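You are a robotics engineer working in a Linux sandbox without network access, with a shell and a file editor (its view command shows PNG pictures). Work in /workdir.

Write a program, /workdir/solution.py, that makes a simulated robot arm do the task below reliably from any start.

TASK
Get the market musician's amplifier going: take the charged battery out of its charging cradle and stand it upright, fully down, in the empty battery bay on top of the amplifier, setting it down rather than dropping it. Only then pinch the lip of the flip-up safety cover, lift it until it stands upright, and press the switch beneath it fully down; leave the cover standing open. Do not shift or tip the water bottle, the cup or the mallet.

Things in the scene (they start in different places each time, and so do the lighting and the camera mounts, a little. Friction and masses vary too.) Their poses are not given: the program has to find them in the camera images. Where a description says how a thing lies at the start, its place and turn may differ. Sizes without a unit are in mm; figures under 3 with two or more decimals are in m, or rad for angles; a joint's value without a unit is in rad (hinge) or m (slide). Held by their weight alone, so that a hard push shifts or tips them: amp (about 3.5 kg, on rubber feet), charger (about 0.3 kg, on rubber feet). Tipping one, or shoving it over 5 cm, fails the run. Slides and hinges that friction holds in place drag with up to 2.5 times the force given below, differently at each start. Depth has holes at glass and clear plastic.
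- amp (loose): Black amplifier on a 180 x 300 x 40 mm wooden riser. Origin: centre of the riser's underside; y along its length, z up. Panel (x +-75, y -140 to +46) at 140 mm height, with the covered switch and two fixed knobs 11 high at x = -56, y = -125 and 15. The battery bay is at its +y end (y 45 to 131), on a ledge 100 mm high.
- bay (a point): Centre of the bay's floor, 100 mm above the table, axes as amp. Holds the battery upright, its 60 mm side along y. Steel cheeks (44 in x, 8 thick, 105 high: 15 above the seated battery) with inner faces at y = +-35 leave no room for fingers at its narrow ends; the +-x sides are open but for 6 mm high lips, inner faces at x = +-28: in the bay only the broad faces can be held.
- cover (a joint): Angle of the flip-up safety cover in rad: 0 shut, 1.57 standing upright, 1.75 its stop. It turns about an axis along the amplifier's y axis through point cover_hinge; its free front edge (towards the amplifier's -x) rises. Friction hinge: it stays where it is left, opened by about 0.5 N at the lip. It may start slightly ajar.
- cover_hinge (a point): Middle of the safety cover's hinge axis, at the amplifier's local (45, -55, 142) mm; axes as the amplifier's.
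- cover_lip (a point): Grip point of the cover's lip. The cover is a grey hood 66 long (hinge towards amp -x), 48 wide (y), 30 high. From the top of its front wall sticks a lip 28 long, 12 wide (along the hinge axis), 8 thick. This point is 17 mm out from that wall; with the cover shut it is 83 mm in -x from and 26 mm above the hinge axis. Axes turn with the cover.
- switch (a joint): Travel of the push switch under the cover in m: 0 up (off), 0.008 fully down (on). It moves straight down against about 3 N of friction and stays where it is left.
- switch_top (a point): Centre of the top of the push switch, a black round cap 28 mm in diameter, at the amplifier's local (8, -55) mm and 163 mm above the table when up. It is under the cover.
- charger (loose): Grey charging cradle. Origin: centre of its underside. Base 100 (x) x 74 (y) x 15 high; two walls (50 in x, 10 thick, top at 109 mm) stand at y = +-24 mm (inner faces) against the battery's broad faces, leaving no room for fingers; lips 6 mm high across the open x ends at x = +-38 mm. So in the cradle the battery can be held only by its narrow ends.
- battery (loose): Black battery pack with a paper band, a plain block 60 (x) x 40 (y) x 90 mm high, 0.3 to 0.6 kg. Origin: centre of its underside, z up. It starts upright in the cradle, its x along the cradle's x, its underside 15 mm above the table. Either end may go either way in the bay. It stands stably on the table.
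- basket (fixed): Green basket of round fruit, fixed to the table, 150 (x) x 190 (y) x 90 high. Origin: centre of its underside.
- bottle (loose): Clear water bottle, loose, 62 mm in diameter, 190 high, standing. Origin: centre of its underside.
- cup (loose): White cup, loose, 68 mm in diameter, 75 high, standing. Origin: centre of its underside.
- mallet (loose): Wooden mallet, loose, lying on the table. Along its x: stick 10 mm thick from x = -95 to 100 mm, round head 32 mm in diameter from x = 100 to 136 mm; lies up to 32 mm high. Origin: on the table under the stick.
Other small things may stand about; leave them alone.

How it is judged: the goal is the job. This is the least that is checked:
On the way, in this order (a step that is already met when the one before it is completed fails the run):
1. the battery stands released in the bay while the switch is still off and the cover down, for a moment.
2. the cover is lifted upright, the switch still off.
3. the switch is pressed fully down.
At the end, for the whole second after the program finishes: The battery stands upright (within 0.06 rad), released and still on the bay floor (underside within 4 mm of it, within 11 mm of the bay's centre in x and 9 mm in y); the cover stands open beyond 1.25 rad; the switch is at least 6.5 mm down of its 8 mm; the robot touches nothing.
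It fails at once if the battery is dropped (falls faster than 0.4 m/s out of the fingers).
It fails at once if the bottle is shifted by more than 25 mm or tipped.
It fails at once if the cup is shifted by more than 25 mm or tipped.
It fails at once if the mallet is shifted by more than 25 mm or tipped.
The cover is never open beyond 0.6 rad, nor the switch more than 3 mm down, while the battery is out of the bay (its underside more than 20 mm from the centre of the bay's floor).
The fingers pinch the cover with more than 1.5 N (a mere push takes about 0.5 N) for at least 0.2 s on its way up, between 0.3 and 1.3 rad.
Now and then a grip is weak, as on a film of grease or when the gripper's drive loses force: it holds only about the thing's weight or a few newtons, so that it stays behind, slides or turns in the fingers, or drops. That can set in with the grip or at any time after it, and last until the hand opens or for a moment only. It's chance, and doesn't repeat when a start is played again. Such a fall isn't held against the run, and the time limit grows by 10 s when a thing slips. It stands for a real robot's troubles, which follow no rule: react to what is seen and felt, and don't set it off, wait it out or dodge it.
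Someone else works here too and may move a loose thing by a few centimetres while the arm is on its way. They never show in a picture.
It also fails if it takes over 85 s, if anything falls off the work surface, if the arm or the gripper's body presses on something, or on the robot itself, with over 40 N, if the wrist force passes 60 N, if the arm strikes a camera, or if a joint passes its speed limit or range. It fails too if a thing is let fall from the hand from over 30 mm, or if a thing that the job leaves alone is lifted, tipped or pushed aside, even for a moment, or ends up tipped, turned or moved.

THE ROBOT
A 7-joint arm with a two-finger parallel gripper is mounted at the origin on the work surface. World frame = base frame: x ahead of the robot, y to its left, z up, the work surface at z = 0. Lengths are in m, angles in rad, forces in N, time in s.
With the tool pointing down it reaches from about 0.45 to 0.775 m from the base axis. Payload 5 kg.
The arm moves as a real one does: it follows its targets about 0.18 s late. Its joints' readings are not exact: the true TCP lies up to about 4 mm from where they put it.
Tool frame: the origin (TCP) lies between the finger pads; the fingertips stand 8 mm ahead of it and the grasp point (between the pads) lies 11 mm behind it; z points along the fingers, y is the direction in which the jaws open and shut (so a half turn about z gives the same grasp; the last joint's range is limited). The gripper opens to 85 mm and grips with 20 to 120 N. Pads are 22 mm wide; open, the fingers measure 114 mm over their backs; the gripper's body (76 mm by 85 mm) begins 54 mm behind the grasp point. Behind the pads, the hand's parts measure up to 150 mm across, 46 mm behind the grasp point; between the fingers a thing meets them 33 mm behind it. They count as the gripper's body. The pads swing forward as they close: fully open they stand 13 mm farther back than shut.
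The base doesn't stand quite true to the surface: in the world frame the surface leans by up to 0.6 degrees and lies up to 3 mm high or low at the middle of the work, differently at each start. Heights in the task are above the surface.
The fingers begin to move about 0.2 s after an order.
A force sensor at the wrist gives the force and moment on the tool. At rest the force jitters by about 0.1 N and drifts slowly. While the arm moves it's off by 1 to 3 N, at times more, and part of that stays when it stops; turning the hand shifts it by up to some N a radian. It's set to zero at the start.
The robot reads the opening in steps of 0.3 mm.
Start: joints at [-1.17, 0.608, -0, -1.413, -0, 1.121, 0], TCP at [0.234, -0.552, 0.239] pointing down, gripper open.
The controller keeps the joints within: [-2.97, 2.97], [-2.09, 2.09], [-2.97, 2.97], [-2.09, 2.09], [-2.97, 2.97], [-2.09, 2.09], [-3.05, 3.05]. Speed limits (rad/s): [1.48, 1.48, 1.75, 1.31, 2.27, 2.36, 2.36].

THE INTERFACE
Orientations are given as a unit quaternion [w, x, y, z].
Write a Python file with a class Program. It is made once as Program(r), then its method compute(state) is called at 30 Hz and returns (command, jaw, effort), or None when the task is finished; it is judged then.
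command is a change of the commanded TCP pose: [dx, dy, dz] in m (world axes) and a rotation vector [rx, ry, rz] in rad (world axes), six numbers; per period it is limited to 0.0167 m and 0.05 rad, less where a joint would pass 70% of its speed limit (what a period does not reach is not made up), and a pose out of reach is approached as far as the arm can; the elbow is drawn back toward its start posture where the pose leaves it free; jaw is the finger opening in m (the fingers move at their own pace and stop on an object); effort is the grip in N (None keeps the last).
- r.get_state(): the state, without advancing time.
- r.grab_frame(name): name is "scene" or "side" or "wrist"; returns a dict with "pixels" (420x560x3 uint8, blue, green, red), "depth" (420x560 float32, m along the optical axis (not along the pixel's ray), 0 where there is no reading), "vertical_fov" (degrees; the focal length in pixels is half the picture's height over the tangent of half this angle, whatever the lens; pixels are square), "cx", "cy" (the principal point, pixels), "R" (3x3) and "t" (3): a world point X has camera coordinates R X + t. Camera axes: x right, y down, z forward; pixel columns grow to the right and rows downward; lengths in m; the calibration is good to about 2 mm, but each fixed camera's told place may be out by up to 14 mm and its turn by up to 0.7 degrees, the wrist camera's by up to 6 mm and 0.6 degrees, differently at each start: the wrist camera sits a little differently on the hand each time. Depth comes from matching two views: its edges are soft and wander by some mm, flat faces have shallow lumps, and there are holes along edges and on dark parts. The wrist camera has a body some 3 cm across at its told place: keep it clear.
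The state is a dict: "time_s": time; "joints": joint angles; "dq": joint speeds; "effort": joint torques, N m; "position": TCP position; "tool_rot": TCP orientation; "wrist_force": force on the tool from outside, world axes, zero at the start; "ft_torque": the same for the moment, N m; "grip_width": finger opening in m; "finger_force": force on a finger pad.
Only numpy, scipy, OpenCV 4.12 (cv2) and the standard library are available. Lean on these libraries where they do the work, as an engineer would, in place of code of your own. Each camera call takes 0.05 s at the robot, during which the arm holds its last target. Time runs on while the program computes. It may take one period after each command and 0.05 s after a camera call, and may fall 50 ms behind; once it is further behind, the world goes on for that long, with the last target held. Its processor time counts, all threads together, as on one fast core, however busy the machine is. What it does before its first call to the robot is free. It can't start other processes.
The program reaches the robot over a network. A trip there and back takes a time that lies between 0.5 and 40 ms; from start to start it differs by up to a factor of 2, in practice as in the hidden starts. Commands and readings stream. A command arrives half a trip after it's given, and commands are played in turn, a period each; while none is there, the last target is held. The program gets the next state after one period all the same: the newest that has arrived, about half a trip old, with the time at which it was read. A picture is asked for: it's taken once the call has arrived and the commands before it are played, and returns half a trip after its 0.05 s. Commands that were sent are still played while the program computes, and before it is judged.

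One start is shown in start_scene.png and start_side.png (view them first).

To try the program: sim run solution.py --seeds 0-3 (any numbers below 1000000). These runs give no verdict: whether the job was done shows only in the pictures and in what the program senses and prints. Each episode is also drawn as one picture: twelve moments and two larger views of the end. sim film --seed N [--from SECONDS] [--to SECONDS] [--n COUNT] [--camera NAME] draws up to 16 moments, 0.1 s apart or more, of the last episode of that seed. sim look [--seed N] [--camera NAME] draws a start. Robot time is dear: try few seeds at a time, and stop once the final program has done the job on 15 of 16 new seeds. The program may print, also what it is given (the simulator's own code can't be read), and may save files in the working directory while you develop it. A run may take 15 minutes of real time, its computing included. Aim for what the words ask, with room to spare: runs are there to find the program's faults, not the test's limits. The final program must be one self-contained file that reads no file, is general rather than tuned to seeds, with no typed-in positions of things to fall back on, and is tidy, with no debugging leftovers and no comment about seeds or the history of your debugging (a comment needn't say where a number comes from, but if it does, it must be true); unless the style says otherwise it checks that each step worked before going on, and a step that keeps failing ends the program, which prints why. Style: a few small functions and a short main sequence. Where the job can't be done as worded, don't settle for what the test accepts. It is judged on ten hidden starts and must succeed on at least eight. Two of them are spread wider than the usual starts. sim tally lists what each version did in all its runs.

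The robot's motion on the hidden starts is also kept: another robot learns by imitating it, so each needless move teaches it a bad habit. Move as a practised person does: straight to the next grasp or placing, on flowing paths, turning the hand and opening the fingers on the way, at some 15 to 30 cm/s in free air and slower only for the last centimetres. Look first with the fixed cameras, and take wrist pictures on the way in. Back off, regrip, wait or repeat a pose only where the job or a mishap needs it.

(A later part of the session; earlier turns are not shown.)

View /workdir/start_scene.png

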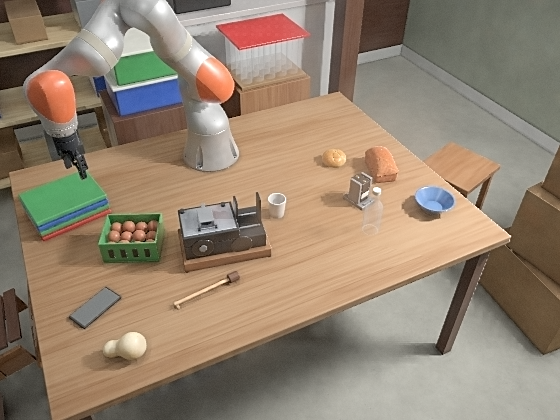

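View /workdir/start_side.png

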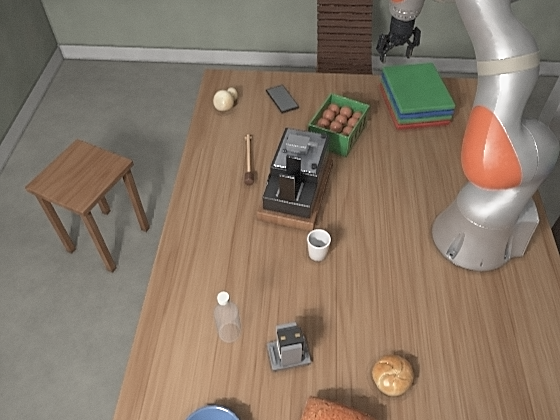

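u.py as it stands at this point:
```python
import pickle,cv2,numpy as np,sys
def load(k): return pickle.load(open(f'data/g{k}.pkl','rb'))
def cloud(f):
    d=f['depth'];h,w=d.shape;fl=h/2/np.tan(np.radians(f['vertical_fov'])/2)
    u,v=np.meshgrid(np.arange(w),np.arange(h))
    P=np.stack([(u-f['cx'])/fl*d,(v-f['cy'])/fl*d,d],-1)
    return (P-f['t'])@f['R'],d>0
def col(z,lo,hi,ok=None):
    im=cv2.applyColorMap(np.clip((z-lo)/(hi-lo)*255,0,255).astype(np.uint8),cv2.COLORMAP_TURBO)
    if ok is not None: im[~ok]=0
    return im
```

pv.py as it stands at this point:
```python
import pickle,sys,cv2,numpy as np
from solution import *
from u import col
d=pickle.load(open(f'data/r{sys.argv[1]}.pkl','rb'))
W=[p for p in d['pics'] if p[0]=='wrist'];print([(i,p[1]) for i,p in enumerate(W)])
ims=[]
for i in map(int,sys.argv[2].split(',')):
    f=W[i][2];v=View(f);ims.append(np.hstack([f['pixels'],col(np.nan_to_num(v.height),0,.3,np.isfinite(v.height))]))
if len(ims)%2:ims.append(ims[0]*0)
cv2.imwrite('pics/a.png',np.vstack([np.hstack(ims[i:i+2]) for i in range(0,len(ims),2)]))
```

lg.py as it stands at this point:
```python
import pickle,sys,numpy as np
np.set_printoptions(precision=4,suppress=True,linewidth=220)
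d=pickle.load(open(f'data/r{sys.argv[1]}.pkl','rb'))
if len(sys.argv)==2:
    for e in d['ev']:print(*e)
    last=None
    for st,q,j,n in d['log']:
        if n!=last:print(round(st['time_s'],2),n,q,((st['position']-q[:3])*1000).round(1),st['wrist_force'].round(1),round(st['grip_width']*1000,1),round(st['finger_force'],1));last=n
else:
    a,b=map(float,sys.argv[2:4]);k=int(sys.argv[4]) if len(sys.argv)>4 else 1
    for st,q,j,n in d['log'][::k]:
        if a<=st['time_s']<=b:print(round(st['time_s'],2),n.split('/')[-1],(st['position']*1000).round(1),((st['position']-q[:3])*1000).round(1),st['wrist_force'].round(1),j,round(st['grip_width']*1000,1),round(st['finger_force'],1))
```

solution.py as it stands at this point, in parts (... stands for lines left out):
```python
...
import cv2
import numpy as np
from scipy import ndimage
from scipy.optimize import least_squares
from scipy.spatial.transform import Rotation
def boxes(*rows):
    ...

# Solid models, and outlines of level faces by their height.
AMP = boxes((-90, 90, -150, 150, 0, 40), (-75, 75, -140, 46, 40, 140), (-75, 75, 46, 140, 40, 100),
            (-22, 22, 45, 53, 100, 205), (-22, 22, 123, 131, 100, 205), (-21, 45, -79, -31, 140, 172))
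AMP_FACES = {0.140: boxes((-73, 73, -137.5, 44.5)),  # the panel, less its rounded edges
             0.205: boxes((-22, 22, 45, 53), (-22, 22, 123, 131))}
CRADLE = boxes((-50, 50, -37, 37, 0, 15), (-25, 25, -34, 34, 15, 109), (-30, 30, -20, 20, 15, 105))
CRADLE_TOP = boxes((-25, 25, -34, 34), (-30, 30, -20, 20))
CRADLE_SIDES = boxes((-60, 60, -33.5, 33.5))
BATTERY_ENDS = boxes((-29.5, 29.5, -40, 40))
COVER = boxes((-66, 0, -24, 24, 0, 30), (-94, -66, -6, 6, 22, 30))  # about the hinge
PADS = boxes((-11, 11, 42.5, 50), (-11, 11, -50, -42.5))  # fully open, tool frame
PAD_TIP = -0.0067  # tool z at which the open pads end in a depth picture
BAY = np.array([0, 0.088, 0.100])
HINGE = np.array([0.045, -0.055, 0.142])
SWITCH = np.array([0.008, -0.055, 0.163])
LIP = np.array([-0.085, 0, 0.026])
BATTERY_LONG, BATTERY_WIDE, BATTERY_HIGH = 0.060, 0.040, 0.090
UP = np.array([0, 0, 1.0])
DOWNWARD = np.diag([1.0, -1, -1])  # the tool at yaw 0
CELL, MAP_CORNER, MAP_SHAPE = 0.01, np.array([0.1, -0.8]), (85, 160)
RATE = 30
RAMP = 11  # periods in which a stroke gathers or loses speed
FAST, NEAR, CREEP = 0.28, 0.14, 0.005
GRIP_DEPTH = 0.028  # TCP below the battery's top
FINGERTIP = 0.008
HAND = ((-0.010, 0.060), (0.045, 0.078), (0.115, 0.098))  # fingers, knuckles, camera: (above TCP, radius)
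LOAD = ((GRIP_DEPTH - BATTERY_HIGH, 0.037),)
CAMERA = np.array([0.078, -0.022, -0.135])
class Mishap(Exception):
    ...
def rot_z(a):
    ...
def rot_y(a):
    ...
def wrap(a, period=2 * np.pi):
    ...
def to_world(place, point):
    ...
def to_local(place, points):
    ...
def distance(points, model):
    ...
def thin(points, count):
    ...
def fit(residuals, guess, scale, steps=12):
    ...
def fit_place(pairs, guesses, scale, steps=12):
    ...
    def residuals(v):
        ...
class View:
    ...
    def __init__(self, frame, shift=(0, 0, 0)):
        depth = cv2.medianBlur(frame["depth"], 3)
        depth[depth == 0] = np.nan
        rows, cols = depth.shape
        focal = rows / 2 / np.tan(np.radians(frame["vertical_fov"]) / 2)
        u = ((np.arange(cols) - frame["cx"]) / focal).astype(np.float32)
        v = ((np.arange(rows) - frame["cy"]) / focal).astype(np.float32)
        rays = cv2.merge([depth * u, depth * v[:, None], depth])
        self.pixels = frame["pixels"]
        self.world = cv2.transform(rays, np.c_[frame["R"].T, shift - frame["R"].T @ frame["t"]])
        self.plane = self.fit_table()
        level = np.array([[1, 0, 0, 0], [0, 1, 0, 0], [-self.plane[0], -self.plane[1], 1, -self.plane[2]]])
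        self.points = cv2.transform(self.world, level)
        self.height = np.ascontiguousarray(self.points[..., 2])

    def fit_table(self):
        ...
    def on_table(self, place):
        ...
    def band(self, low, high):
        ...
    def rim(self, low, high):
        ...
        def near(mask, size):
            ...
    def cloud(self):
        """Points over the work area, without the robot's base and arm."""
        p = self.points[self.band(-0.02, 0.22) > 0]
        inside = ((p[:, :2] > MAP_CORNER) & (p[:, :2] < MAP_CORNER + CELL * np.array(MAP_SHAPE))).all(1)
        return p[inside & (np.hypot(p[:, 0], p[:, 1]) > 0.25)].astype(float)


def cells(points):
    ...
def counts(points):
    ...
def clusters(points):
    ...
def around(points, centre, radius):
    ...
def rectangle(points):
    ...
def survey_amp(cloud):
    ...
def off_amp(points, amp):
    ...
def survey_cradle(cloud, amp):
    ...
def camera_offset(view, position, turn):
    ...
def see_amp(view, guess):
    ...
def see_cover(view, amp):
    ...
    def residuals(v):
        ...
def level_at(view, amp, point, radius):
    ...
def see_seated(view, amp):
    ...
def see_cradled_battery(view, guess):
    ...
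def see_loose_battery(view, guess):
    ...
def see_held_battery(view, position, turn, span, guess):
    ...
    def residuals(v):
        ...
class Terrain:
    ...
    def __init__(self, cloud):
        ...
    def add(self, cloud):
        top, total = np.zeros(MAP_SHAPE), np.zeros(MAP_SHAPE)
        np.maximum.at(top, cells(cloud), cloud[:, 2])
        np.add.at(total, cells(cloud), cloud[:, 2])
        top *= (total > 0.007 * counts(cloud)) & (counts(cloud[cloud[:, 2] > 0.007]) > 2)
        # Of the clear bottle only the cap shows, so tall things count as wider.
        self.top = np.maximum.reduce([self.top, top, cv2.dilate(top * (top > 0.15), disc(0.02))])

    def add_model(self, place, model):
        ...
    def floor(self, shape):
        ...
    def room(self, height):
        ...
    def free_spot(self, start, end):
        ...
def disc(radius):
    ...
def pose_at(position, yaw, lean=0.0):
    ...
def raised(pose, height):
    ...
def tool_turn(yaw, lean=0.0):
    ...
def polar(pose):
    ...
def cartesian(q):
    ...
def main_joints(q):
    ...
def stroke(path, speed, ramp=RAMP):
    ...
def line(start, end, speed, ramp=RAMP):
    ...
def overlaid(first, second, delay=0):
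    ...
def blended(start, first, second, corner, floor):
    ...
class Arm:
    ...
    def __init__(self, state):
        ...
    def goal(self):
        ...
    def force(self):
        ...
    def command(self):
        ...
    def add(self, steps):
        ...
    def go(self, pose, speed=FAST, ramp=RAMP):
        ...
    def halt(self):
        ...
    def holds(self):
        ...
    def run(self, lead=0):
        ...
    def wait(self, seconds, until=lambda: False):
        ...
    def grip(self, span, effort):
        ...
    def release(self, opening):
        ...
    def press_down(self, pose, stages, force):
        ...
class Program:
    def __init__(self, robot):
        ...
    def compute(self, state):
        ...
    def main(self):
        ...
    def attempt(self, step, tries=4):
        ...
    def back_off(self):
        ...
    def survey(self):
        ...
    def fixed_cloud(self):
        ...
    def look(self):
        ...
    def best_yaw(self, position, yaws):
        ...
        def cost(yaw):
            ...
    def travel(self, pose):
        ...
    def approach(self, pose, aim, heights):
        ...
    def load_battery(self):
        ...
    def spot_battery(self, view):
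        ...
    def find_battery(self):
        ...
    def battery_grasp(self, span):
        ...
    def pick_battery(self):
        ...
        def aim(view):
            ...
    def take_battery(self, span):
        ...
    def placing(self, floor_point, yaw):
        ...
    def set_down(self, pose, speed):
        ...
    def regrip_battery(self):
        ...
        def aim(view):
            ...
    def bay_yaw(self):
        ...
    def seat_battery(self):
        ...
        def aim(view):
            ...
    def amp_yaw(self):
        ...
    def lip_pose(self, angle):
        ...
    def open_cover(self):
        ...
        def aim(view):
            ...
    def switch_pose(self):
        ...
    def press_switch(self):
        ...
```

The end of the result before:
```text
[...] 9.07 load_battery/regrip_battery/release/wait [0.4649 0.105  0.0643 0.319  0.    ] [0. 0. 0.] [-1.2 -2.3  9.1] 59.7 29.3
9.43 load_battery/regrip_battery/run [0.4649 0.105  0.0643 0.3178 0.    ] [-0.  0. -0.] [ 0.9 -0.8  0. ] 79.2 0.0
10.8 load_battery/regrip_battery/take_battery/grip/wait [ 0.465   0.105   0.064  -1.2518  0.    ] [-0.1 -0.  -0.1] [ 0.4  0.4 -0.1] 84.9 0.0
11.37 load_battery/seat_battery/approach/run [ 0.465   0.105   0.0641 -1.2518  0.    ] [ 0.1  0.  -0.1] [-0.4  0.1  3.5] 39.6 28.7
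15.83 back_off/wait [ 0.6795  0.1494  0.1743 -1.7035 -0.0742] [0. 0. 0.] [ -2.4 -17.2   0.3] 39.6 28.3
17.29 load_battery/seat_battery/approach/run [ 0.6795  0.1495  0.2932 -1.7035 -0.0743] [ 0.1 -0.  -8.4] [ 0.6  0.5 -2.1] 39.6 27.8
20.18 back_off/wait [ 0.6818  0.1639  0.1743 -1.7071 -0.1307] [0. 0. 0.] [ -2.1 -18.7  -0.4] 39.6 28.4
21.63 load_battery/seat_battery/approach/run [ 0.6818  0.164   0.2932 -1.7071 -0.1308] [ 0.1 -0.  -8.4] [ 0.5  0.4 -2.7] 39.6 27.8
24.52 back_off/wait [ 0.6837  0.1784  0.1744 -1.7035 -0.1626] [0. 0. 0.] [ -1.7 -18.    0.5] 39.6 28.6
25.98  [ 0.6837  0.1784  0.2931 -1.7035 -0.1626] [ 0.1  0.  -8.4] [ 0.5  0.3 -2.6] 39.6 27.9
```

```bash
cd /workdir; cat > t2.py <<'E'
from solution import *
import pickle,sys
from u import col
ims=[]
for k in map(int,sys.argv[1].split(',')):
    d=pickle.load(open(f'data/r{k}.pkl','rb'));im=cv2.resize(col(d['top'],0,.22),None,fx=4,fy=4,interpolation=0)
    P=np.array([st['position'] for st,*_ in d['log']]);uv=((P[:,:2]-MAP_CORNER)/CELL*4)[:,::-1].astype(np.int32)
    cv2.polylines(im,[uv],False,(255,255,255));ims.append(im)
while len(ims)%3:ims.append(ims[0]*0)
cv2.imwrite('pics/b.png',np.vstack([np.hstack(ims[i:i+3]) for i in range(0,len(ims),3)]))
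E
python3 t2.py 7,8,9,10,11,12,13,14,3; python3 pv.py 13 1,2; python3 lg.py 10 16.05 16.15;python3 lg.py 10 | grep see_amp | head -1; python3 lg.py 8 14.05 14.15; python3 lg.py 8 | grep see_amp | head -1; python3 lg.py 13 7.65 7.75;python3 lg.py 13 | grep see_amp | head -1;python3 lg.py 7 11.9 12.1
```

View /workdir/pics/b.png

View /workdir/pics/a.png

```text
[(0, 0.0), (1, 1.9333), (2, 2.7667), (3, 3.3333), (4, 4.1667), (5, 8.0), (6, 13.0667), (7, 13.6667), (8, 14.7), (9, 15.1), (10, 15.4667), (11, 15.8333), (12, 17.4917), (13, 18.025), (14, 19.05), (15, 19.45), (16, 19.8083), (17, 20.175), (18, 21.8333), (19, 22.3667), (20, 23.3917), (21, 23.7917), (22, 24.15), (23, 24.5167)]
16.05 wait [515.4 263.8 173.6] [-0.2  0.8 -2.2] [-0.1  0.3 -4.9] 0.0 39.6 27.2
16.08 wait [515.5 263.5 173.6] [-0.2  0.5 -4.1] [-0.   0.  -5.1] 0.0 39.6 27.2
16.12 wait [515.4 263.4 173.7] [-0.2  0.3 -6.6] [-0.3  0.2 -5.2] 0.0 39.6 27.2
16.15 wait [515.4 263.3 174. ] [-0.2  0.2 -9.7] [-0.1  0.3 -5.5] 0.0 39.6 27.2
13.0417 see_amp [0.5353 0.1584 0.0021 0.1837] 0.004
14.07 run [700.2 131.  181.7] [-0.2 -0.3  7.5] [-0.6 -0.4 -5.9] 0.0 39.6 26.3
14.11 run [700.1 131.  179.8] [-0.4 -0.9  5.6] [-0.6 -0.3 -5.5] 0.0 39.6 26.3
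14.14 run [700.1 131.1 178.3] [-0.6 -1.9  4.1] [-0.5 -0.5 -5.3] 0.0 39.6 26.3
12.4417 see_amp [ 0.6794  0.0463  0.0026 -0.2443] 0.008
7.67 run [528.7  10.3 230.4] [ 25.1 -43.1  43.5] [ 0.9 -0.5 -0.6] 0.0 59.7 27.8
7.7 run [525.3  17.  225.5] [ 25.7 -42.5  47.6] [ 1.7 -0.7 -1.5] 0.0 59.7 27.8
7.73 run [521.9  23.6 219.7] [ 26.3 -41.9  50.8] [ 1.7 -0.2 -1.5] 0.0 59.7 27.8
13.0667 see_amp [ 0.6655  0.044   0.0027 -0.1327] 0.008
11.9 run [685.9 142.8 199.3] [ 0.  0. 23.] [-0.3 -0.5 -3.2] 0.0 39.6 27.1
11.93 run [685.9 142.8 195. ] [ 0.   0.  19.9] [ 0.  -0.2 -3.5] 0.0 39.6 27.1
11.97 run [685.8 142.8 191. ] [-0.  -0.1 16.5] [-0.   0.1 -3.8] 0.0 39.6 27.1
12.07 run [685.8 142.8 181.9] [-0.2 -0.3  7.6] [ 0.1 -0.2 -4.9] 0.0 39.6 27.1
12.1 run [685.7 142.8 179.9] [-0.3 -0.9  5.7] [-0.3 -0.1 -4.6] 0.0 39.6 27.1
```

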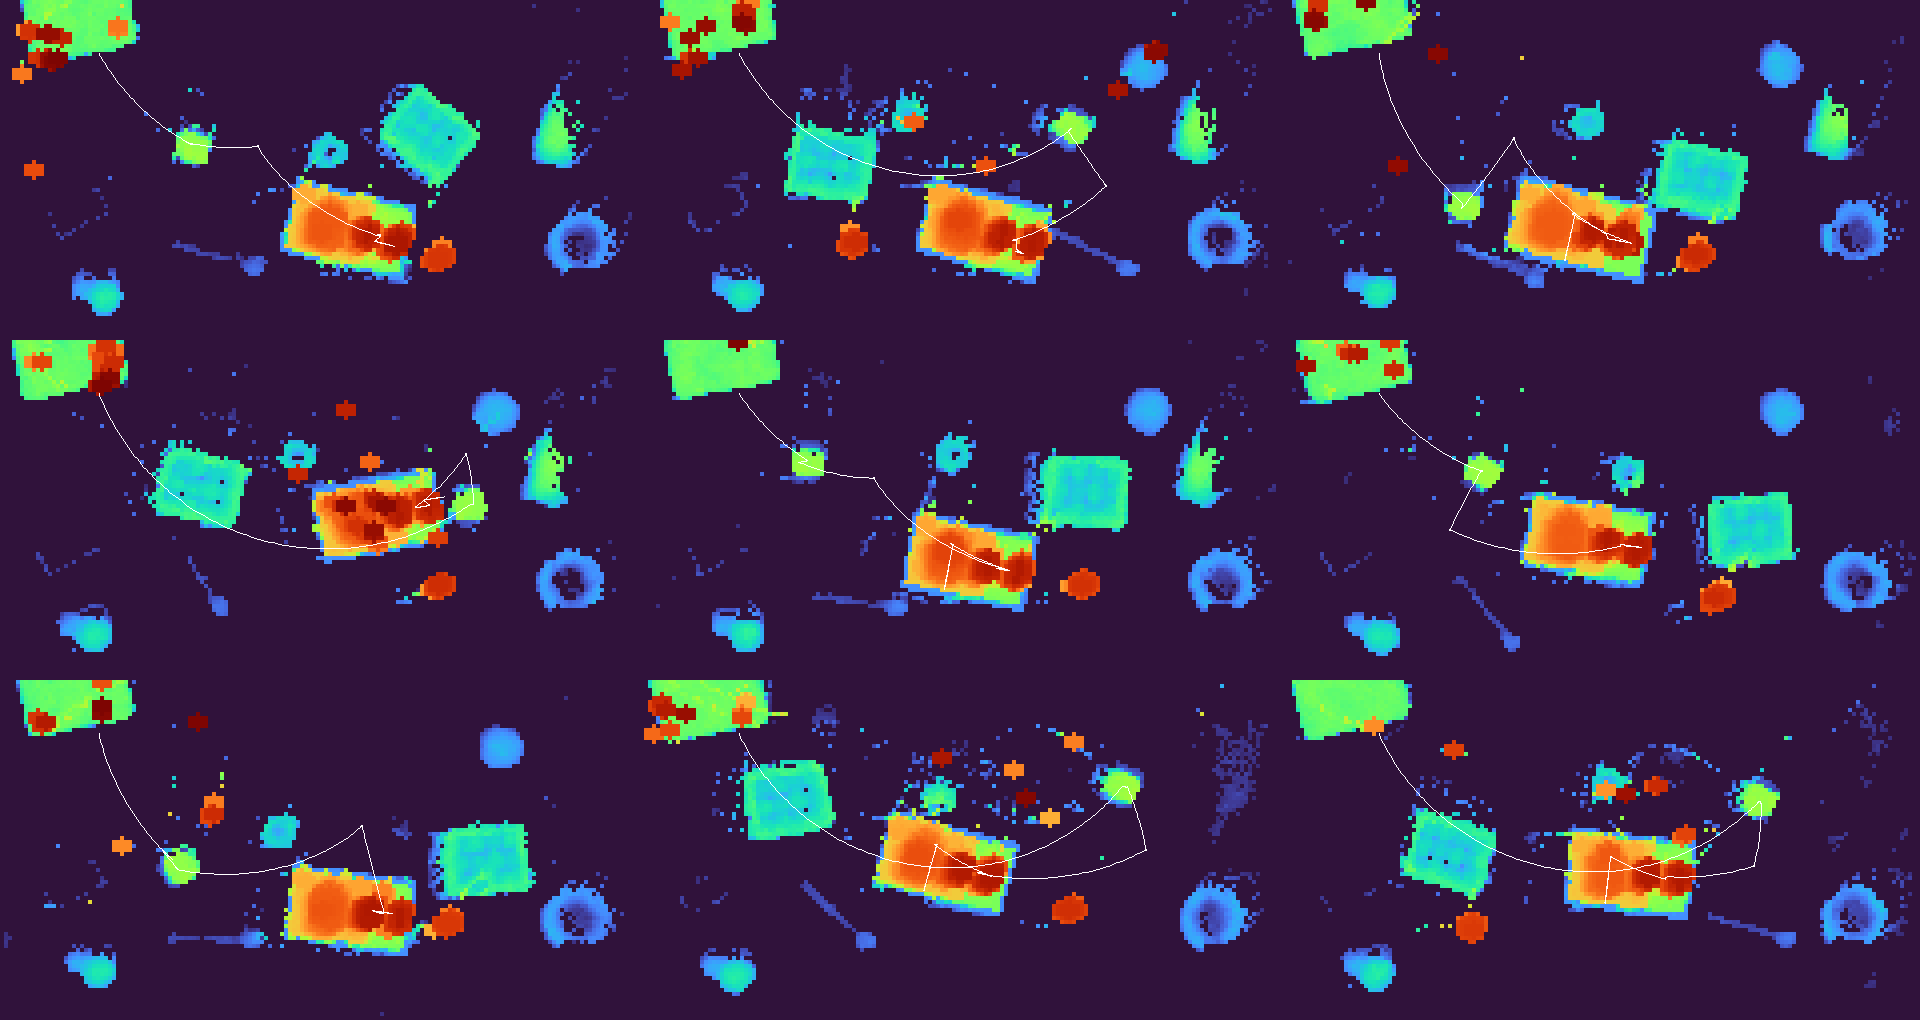

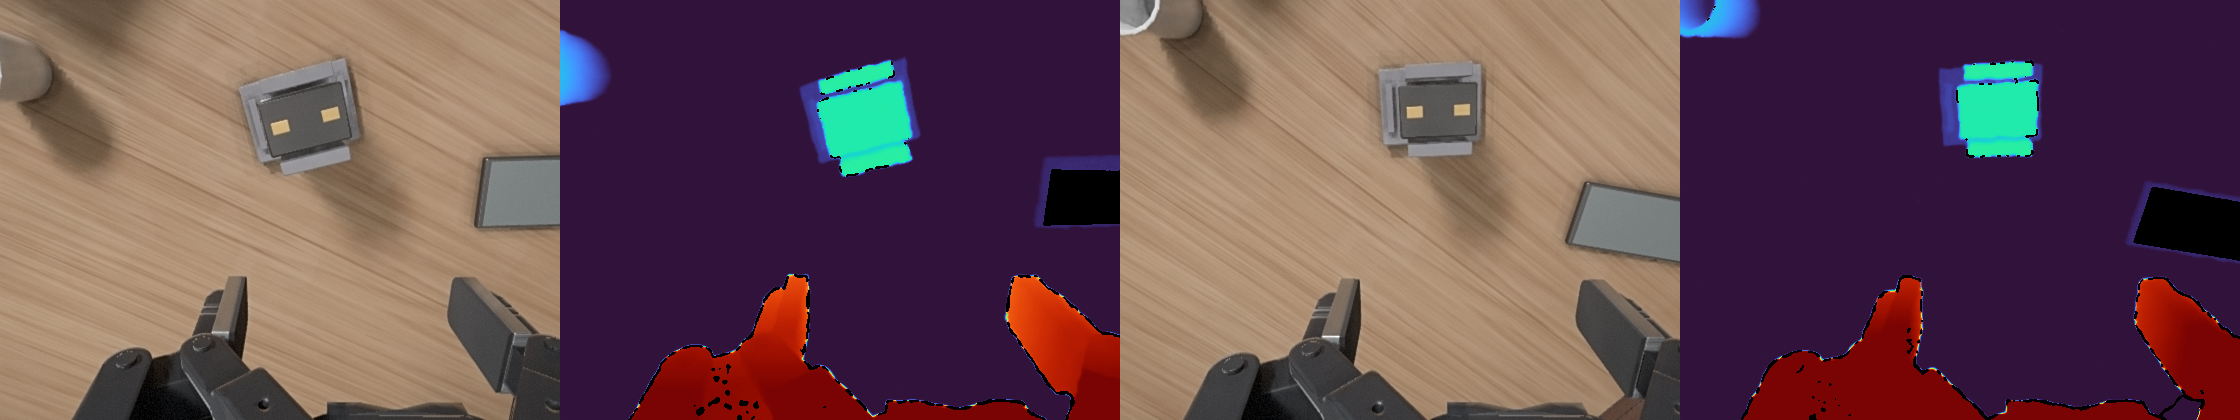

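```bash
cd /workdir; python3 lg.py 14 6.55 7.2; python3 - <<'E'
s=open('solution.py').read()
def rep(a,b):
    global s
    assert a in s,a
    s=s.replace(a,b)
def between(a,b,new):
    global s
    i=s.index(a);j=s.index(b,i) if b else len(s);s=s[:i]+new+s[j:]
rep("CRADLE_TOP = boxes((-25, 25, -34, 34), (-30, 30, -20, 20))","CRADLE_TOP = boxes((-25, 25, -34, -24), (-25, 25, 24, 34), (-30, 30, -20, 20))")
rep('''        depth[depth == 0] = np.nan
''','''        self.steady = cv2.morphologyEx(depth, cv2.MORPH_GRADIENT, np.ones((3, 3), np.uint8)) < 0.035
        depth[depth == 0] = np.nan
''')
rep('''without the robot's base and arm."""
        p = self.points[self.band(-0.02, 0.22) > 0]''','''without the robot's base and arm and the smear behind edges."""
        p = self.points[(self.band(-0.02, 0.22) > 0) & self.steady]''')
rep('''        # Of the clear''','''        patches, _ = ndimage.label(top, np.ones((3, 3)))
        top *= np.bincount(patches.ravel())[patches] > 3
        # Of the clear''')
open('solution.py','w').write(s)
E
cat > t3.py <<'E'
from solution import *
import pickle,sys,glob
from u import col
np.set_printoptions(precision=3,suppress=True,linewidth=200)
ims=[]
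for k in range(15):
    d=pickle.load(open(f'data/r{k}.pkl','rb'));F=[p[2] for p in d['pics'] if p[0]!='wrist']
    cl=[View(f).cloud() for f in F[:2]];A=[survey_amp(c) for c in cl];amp=(A[0]+A[1])/2;sh=[(amp-a)[:3] for a in A]
    C=np.vstack([c+x for c,x in zip(cl,sh)]);cr=survey_cradle(C,amp);T=Terrain(C);T.add_model(amp,AMP)
    C=np.vstack([View(f,x).cloud() for f,x in zip(F[2:4],sh)]);T.add(C[np.linalg.norm(C[:,:2]-cr[:2],axis=1)>.12])
    sp=T.free_spot(cr,to_world(amp,BAY))
    W=[p[2] for p in d['pics'] if p[0]=='wrist'][1:3]
    print(k,amp-[e[2] for e in d['ev'] if e[1]=='see_amp'][0],cr,[see_cradled_battery(View(f),cr) for f in W])
    im=cv2.resize(col(T.top,0,.22,T.seen),None,fx=4,fy=4,interpolation=0);cv2.circle(im,tuple(((sp-MAP_CORNER)/CELL*4)[::-1].astype(int)),24,(255,255,255));ims.append(im)
cv2.imwrite('pics/b.png',np.vstack([np.hstack(ims[i:i+3]) for i in range(0,len(ims),3)]))
E
python3 t3.py
```

View /workdir/pics/b.png

```text
6.57 wait [369.1 417.8  74.9] [-0.  -0.   0.5] [0.4 0.8 0.2] 0.0 73.3 0.0
6.6 wait [369.1 417.8  74.8] [-0.  -0.   0.4] [0.4 0.9 0.1] 0.0 68.5 0.0
6.63 wait [369.1 417.8  74.7] [-0.  -0.   0.3] [0.5 1.  0.2] 0.0 64.0 0.0
6.67 run [369.1 417.8  74.6] [-0.1  0.   0.1] [ 2.3 -2.8 20.7] 0.0 59.7 24.9
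6.7 run [369.2 417.9  74.7] [ 0.1  0.1 -0.2] [-1.3 -0.6  9.3] 0.0 59.7 24.9
6.73 run [369.2 417.9  74.7] [ 0.1  0.1 -1.5] [-0.9 -0.6 10.6] 0.0 59.7 25.2
6.77 run [369.2 417.9  74.7] [ 0.1  0.1 -3.8] [-1.1 -0.8 10.2] 0.0 59.7 25.2
6.8 run [369.2 417.9  74.8] [ 0.1  0.  -7.4] [-0.5 -0.4  6.3] 0.0 59.7 25.4
6.83 run [369.2 417.8  74.9] [  0.   -0.  -12.5] [ 0.9  0.7 -3.5] 0.0 59.7 27.6
6.87 run [369.1 417.7  75.3] [ -0.   -0.1 -18.6] [ 1.7  0.5 -3.3] 0.0 59.7 27.9
6.9 run [369.1 417.7  76.3] [ -0.1  -0.2 -25.3] [ 1.1  0.4 -3.3] 0.0 59.7 27.4
6.93 run [369.  417.6  78.1] [ -0.1  -0.2 -32. ] [ 1.3  0.5 -3.8] 0.0 59.7 27.4
6.97 run [369.  417.6  80.8] [ -0.1  -0.2 -38.1] [ 1.3  0.3 -4. ] 0.0 59.7 27.4
7.0 run [369.  417.6  84.5] [ -0.1  -0.2 -43.3] [ 0.5  0.8 -4. ] 0.0 59.4 27.4
7.03 run [369.1 417.6  89.2] [ -0.1  -0.2 -47.5] [ 0.3  0.9 -3.8] 0.0 59.4 27.4
7.07 run [369.1 417.7  94.9] [ -0.   -0.1 -50.7] [-0.2  1.1 -3.7] 0.0 59.4 27.4
7.1 run [369.1 417.8 101.3] [ -0.   -0.1 -53.1] [-0.7  0.7 -3. ] 0.0 58.9 27.2
7.13 run [369.3 417.8 108.5] [  0.2  -0.  -54.8] [ 0.6  1.4 -0.4] 0.0 56.3 0.0
7.17 wait [369.5 417.8 116.1] [  0.3   0.  -37.7] [ 0.1  0.8 -0.7] 0.0 51.2 0.0
7.2 wait [369.5 418.  124.1] [  0.3   0.1 -20.3] [ 0.7  0.6 -0.4] 0.0 46.1 0.0
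0 [-0.012  0.008 -0.008 -0.016] [ 0.591 -0.382  0.    -0.344] [array([ 0.604, -0.389,  0.021,  2.779]), array([ 0.604, -0.39 ,  0.021,  2.738])]
1 [-0.006 -0.005 -0.002 -0.026] [ 0.476  0.415  0.    -0.027] [array([ 0.475,  0.414,  0.02 , -3.134]), array([ 0.476,  0.415,  0.02 , -3.128])]
2 [ 0.01  -0.025 -0.001 -0.005] [ 0.533 -0.426  0.    -0.012] [array([ 0.535, -0.423,  0.016,  2.966]), array([ 0.536, -0.423,  0.016,  2.979])]
3 [-0.007 -0.003  0.003  0.004] [0.401 0.4   0.    2.707] [array([0.412, 0.404, 0.016, 2.689]), array([0.412, 0.405, 0.016, 2.697])]
4 [ 0.008  0.015  0.002 -0.002] [ 0.463 -0.316  0.     2.656] [array([ 0.455, -0.328,  0.014,  2.776]), array([ 0.456, -0.328,  0.014,  2.773])]
5 [-0.005  0.01  -0.005 -0.013] [ 0.431 -0.369  0.    -0.112] [array([ 0.436, -0.38 ,  0.016,  2.958]), array([ 0.438, -0.381,  0.016,  2.963])]
6 [-0.003  0.003 -0.005 -0.028] [0.643 0.301 0.    0.003] [array([ 0.646,  0.297,  0.024, -3.133]), array([ 0.646,  0.297,  0.025, -3.123])]
7 [ 0.008  0.015 -0.002 -0.005] [ 0.463 -0.316  0.     2.656] [array([ 0.455, -0.328,  0.014,  2.776]), array([ 0.457, -0.328,  0.014,  2.759])]
8 [-0.004  0.013 -0.003 -0.013] [0.42  0.28  0.    2.432] [array([0.429, 0.267, 0.018, 2.445]), array([0.429, 0.268, 0.018, 2.453])]
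9 [-0.011 -0.001 -0.006 -0.016] [ 0.609 -0.342  0.    -0.088] [array([ 0.619, -0.346,  0.017,  3.028]), array([ 0.619, -0.346,  0.017,  3.072])]
10 [ 0.001 -0.012 -0.002 -0.005] [0.512 0.373 0.    0.277] [array([ 0.508,  0.382,  0.019, -2.894]), array([ 0.508,  0.382,  0.019, -2.881])]
11 [-0.002  0.019 -0.005 -0.022] [ 0.402 -0.378  0.    -0.178] [array([ 0.409, -0.399,  0.016,  3.086]), array([ 0.409, -0.399,  0.016,  3.105])]
12 [ 0.002  0.005 -0.004 -0.002] [ 0.429 -0.29   0.     2.508] [array([ 0.425, -0.299,  0.023,  2.654]), array([ 0.424, -0.298,  0.023,  2.666])]
13 [ 0.009  0.031 -0.003 -0.016] [ 0.567 -0.35   0.     2.288] [array([ 0.576, -0.358,  0.02 , -0.839]), array([ 0.576, -0.358,  0.02 , -0.843])]
14 [-0.001 -0.008 -0.001 -0.021] [ 0.361  0.409  0.    -0.458] [array([0.369, 0.412, 0.012, 2.714]), array([0.369, 0.413, 0.012, 2.709])]
```

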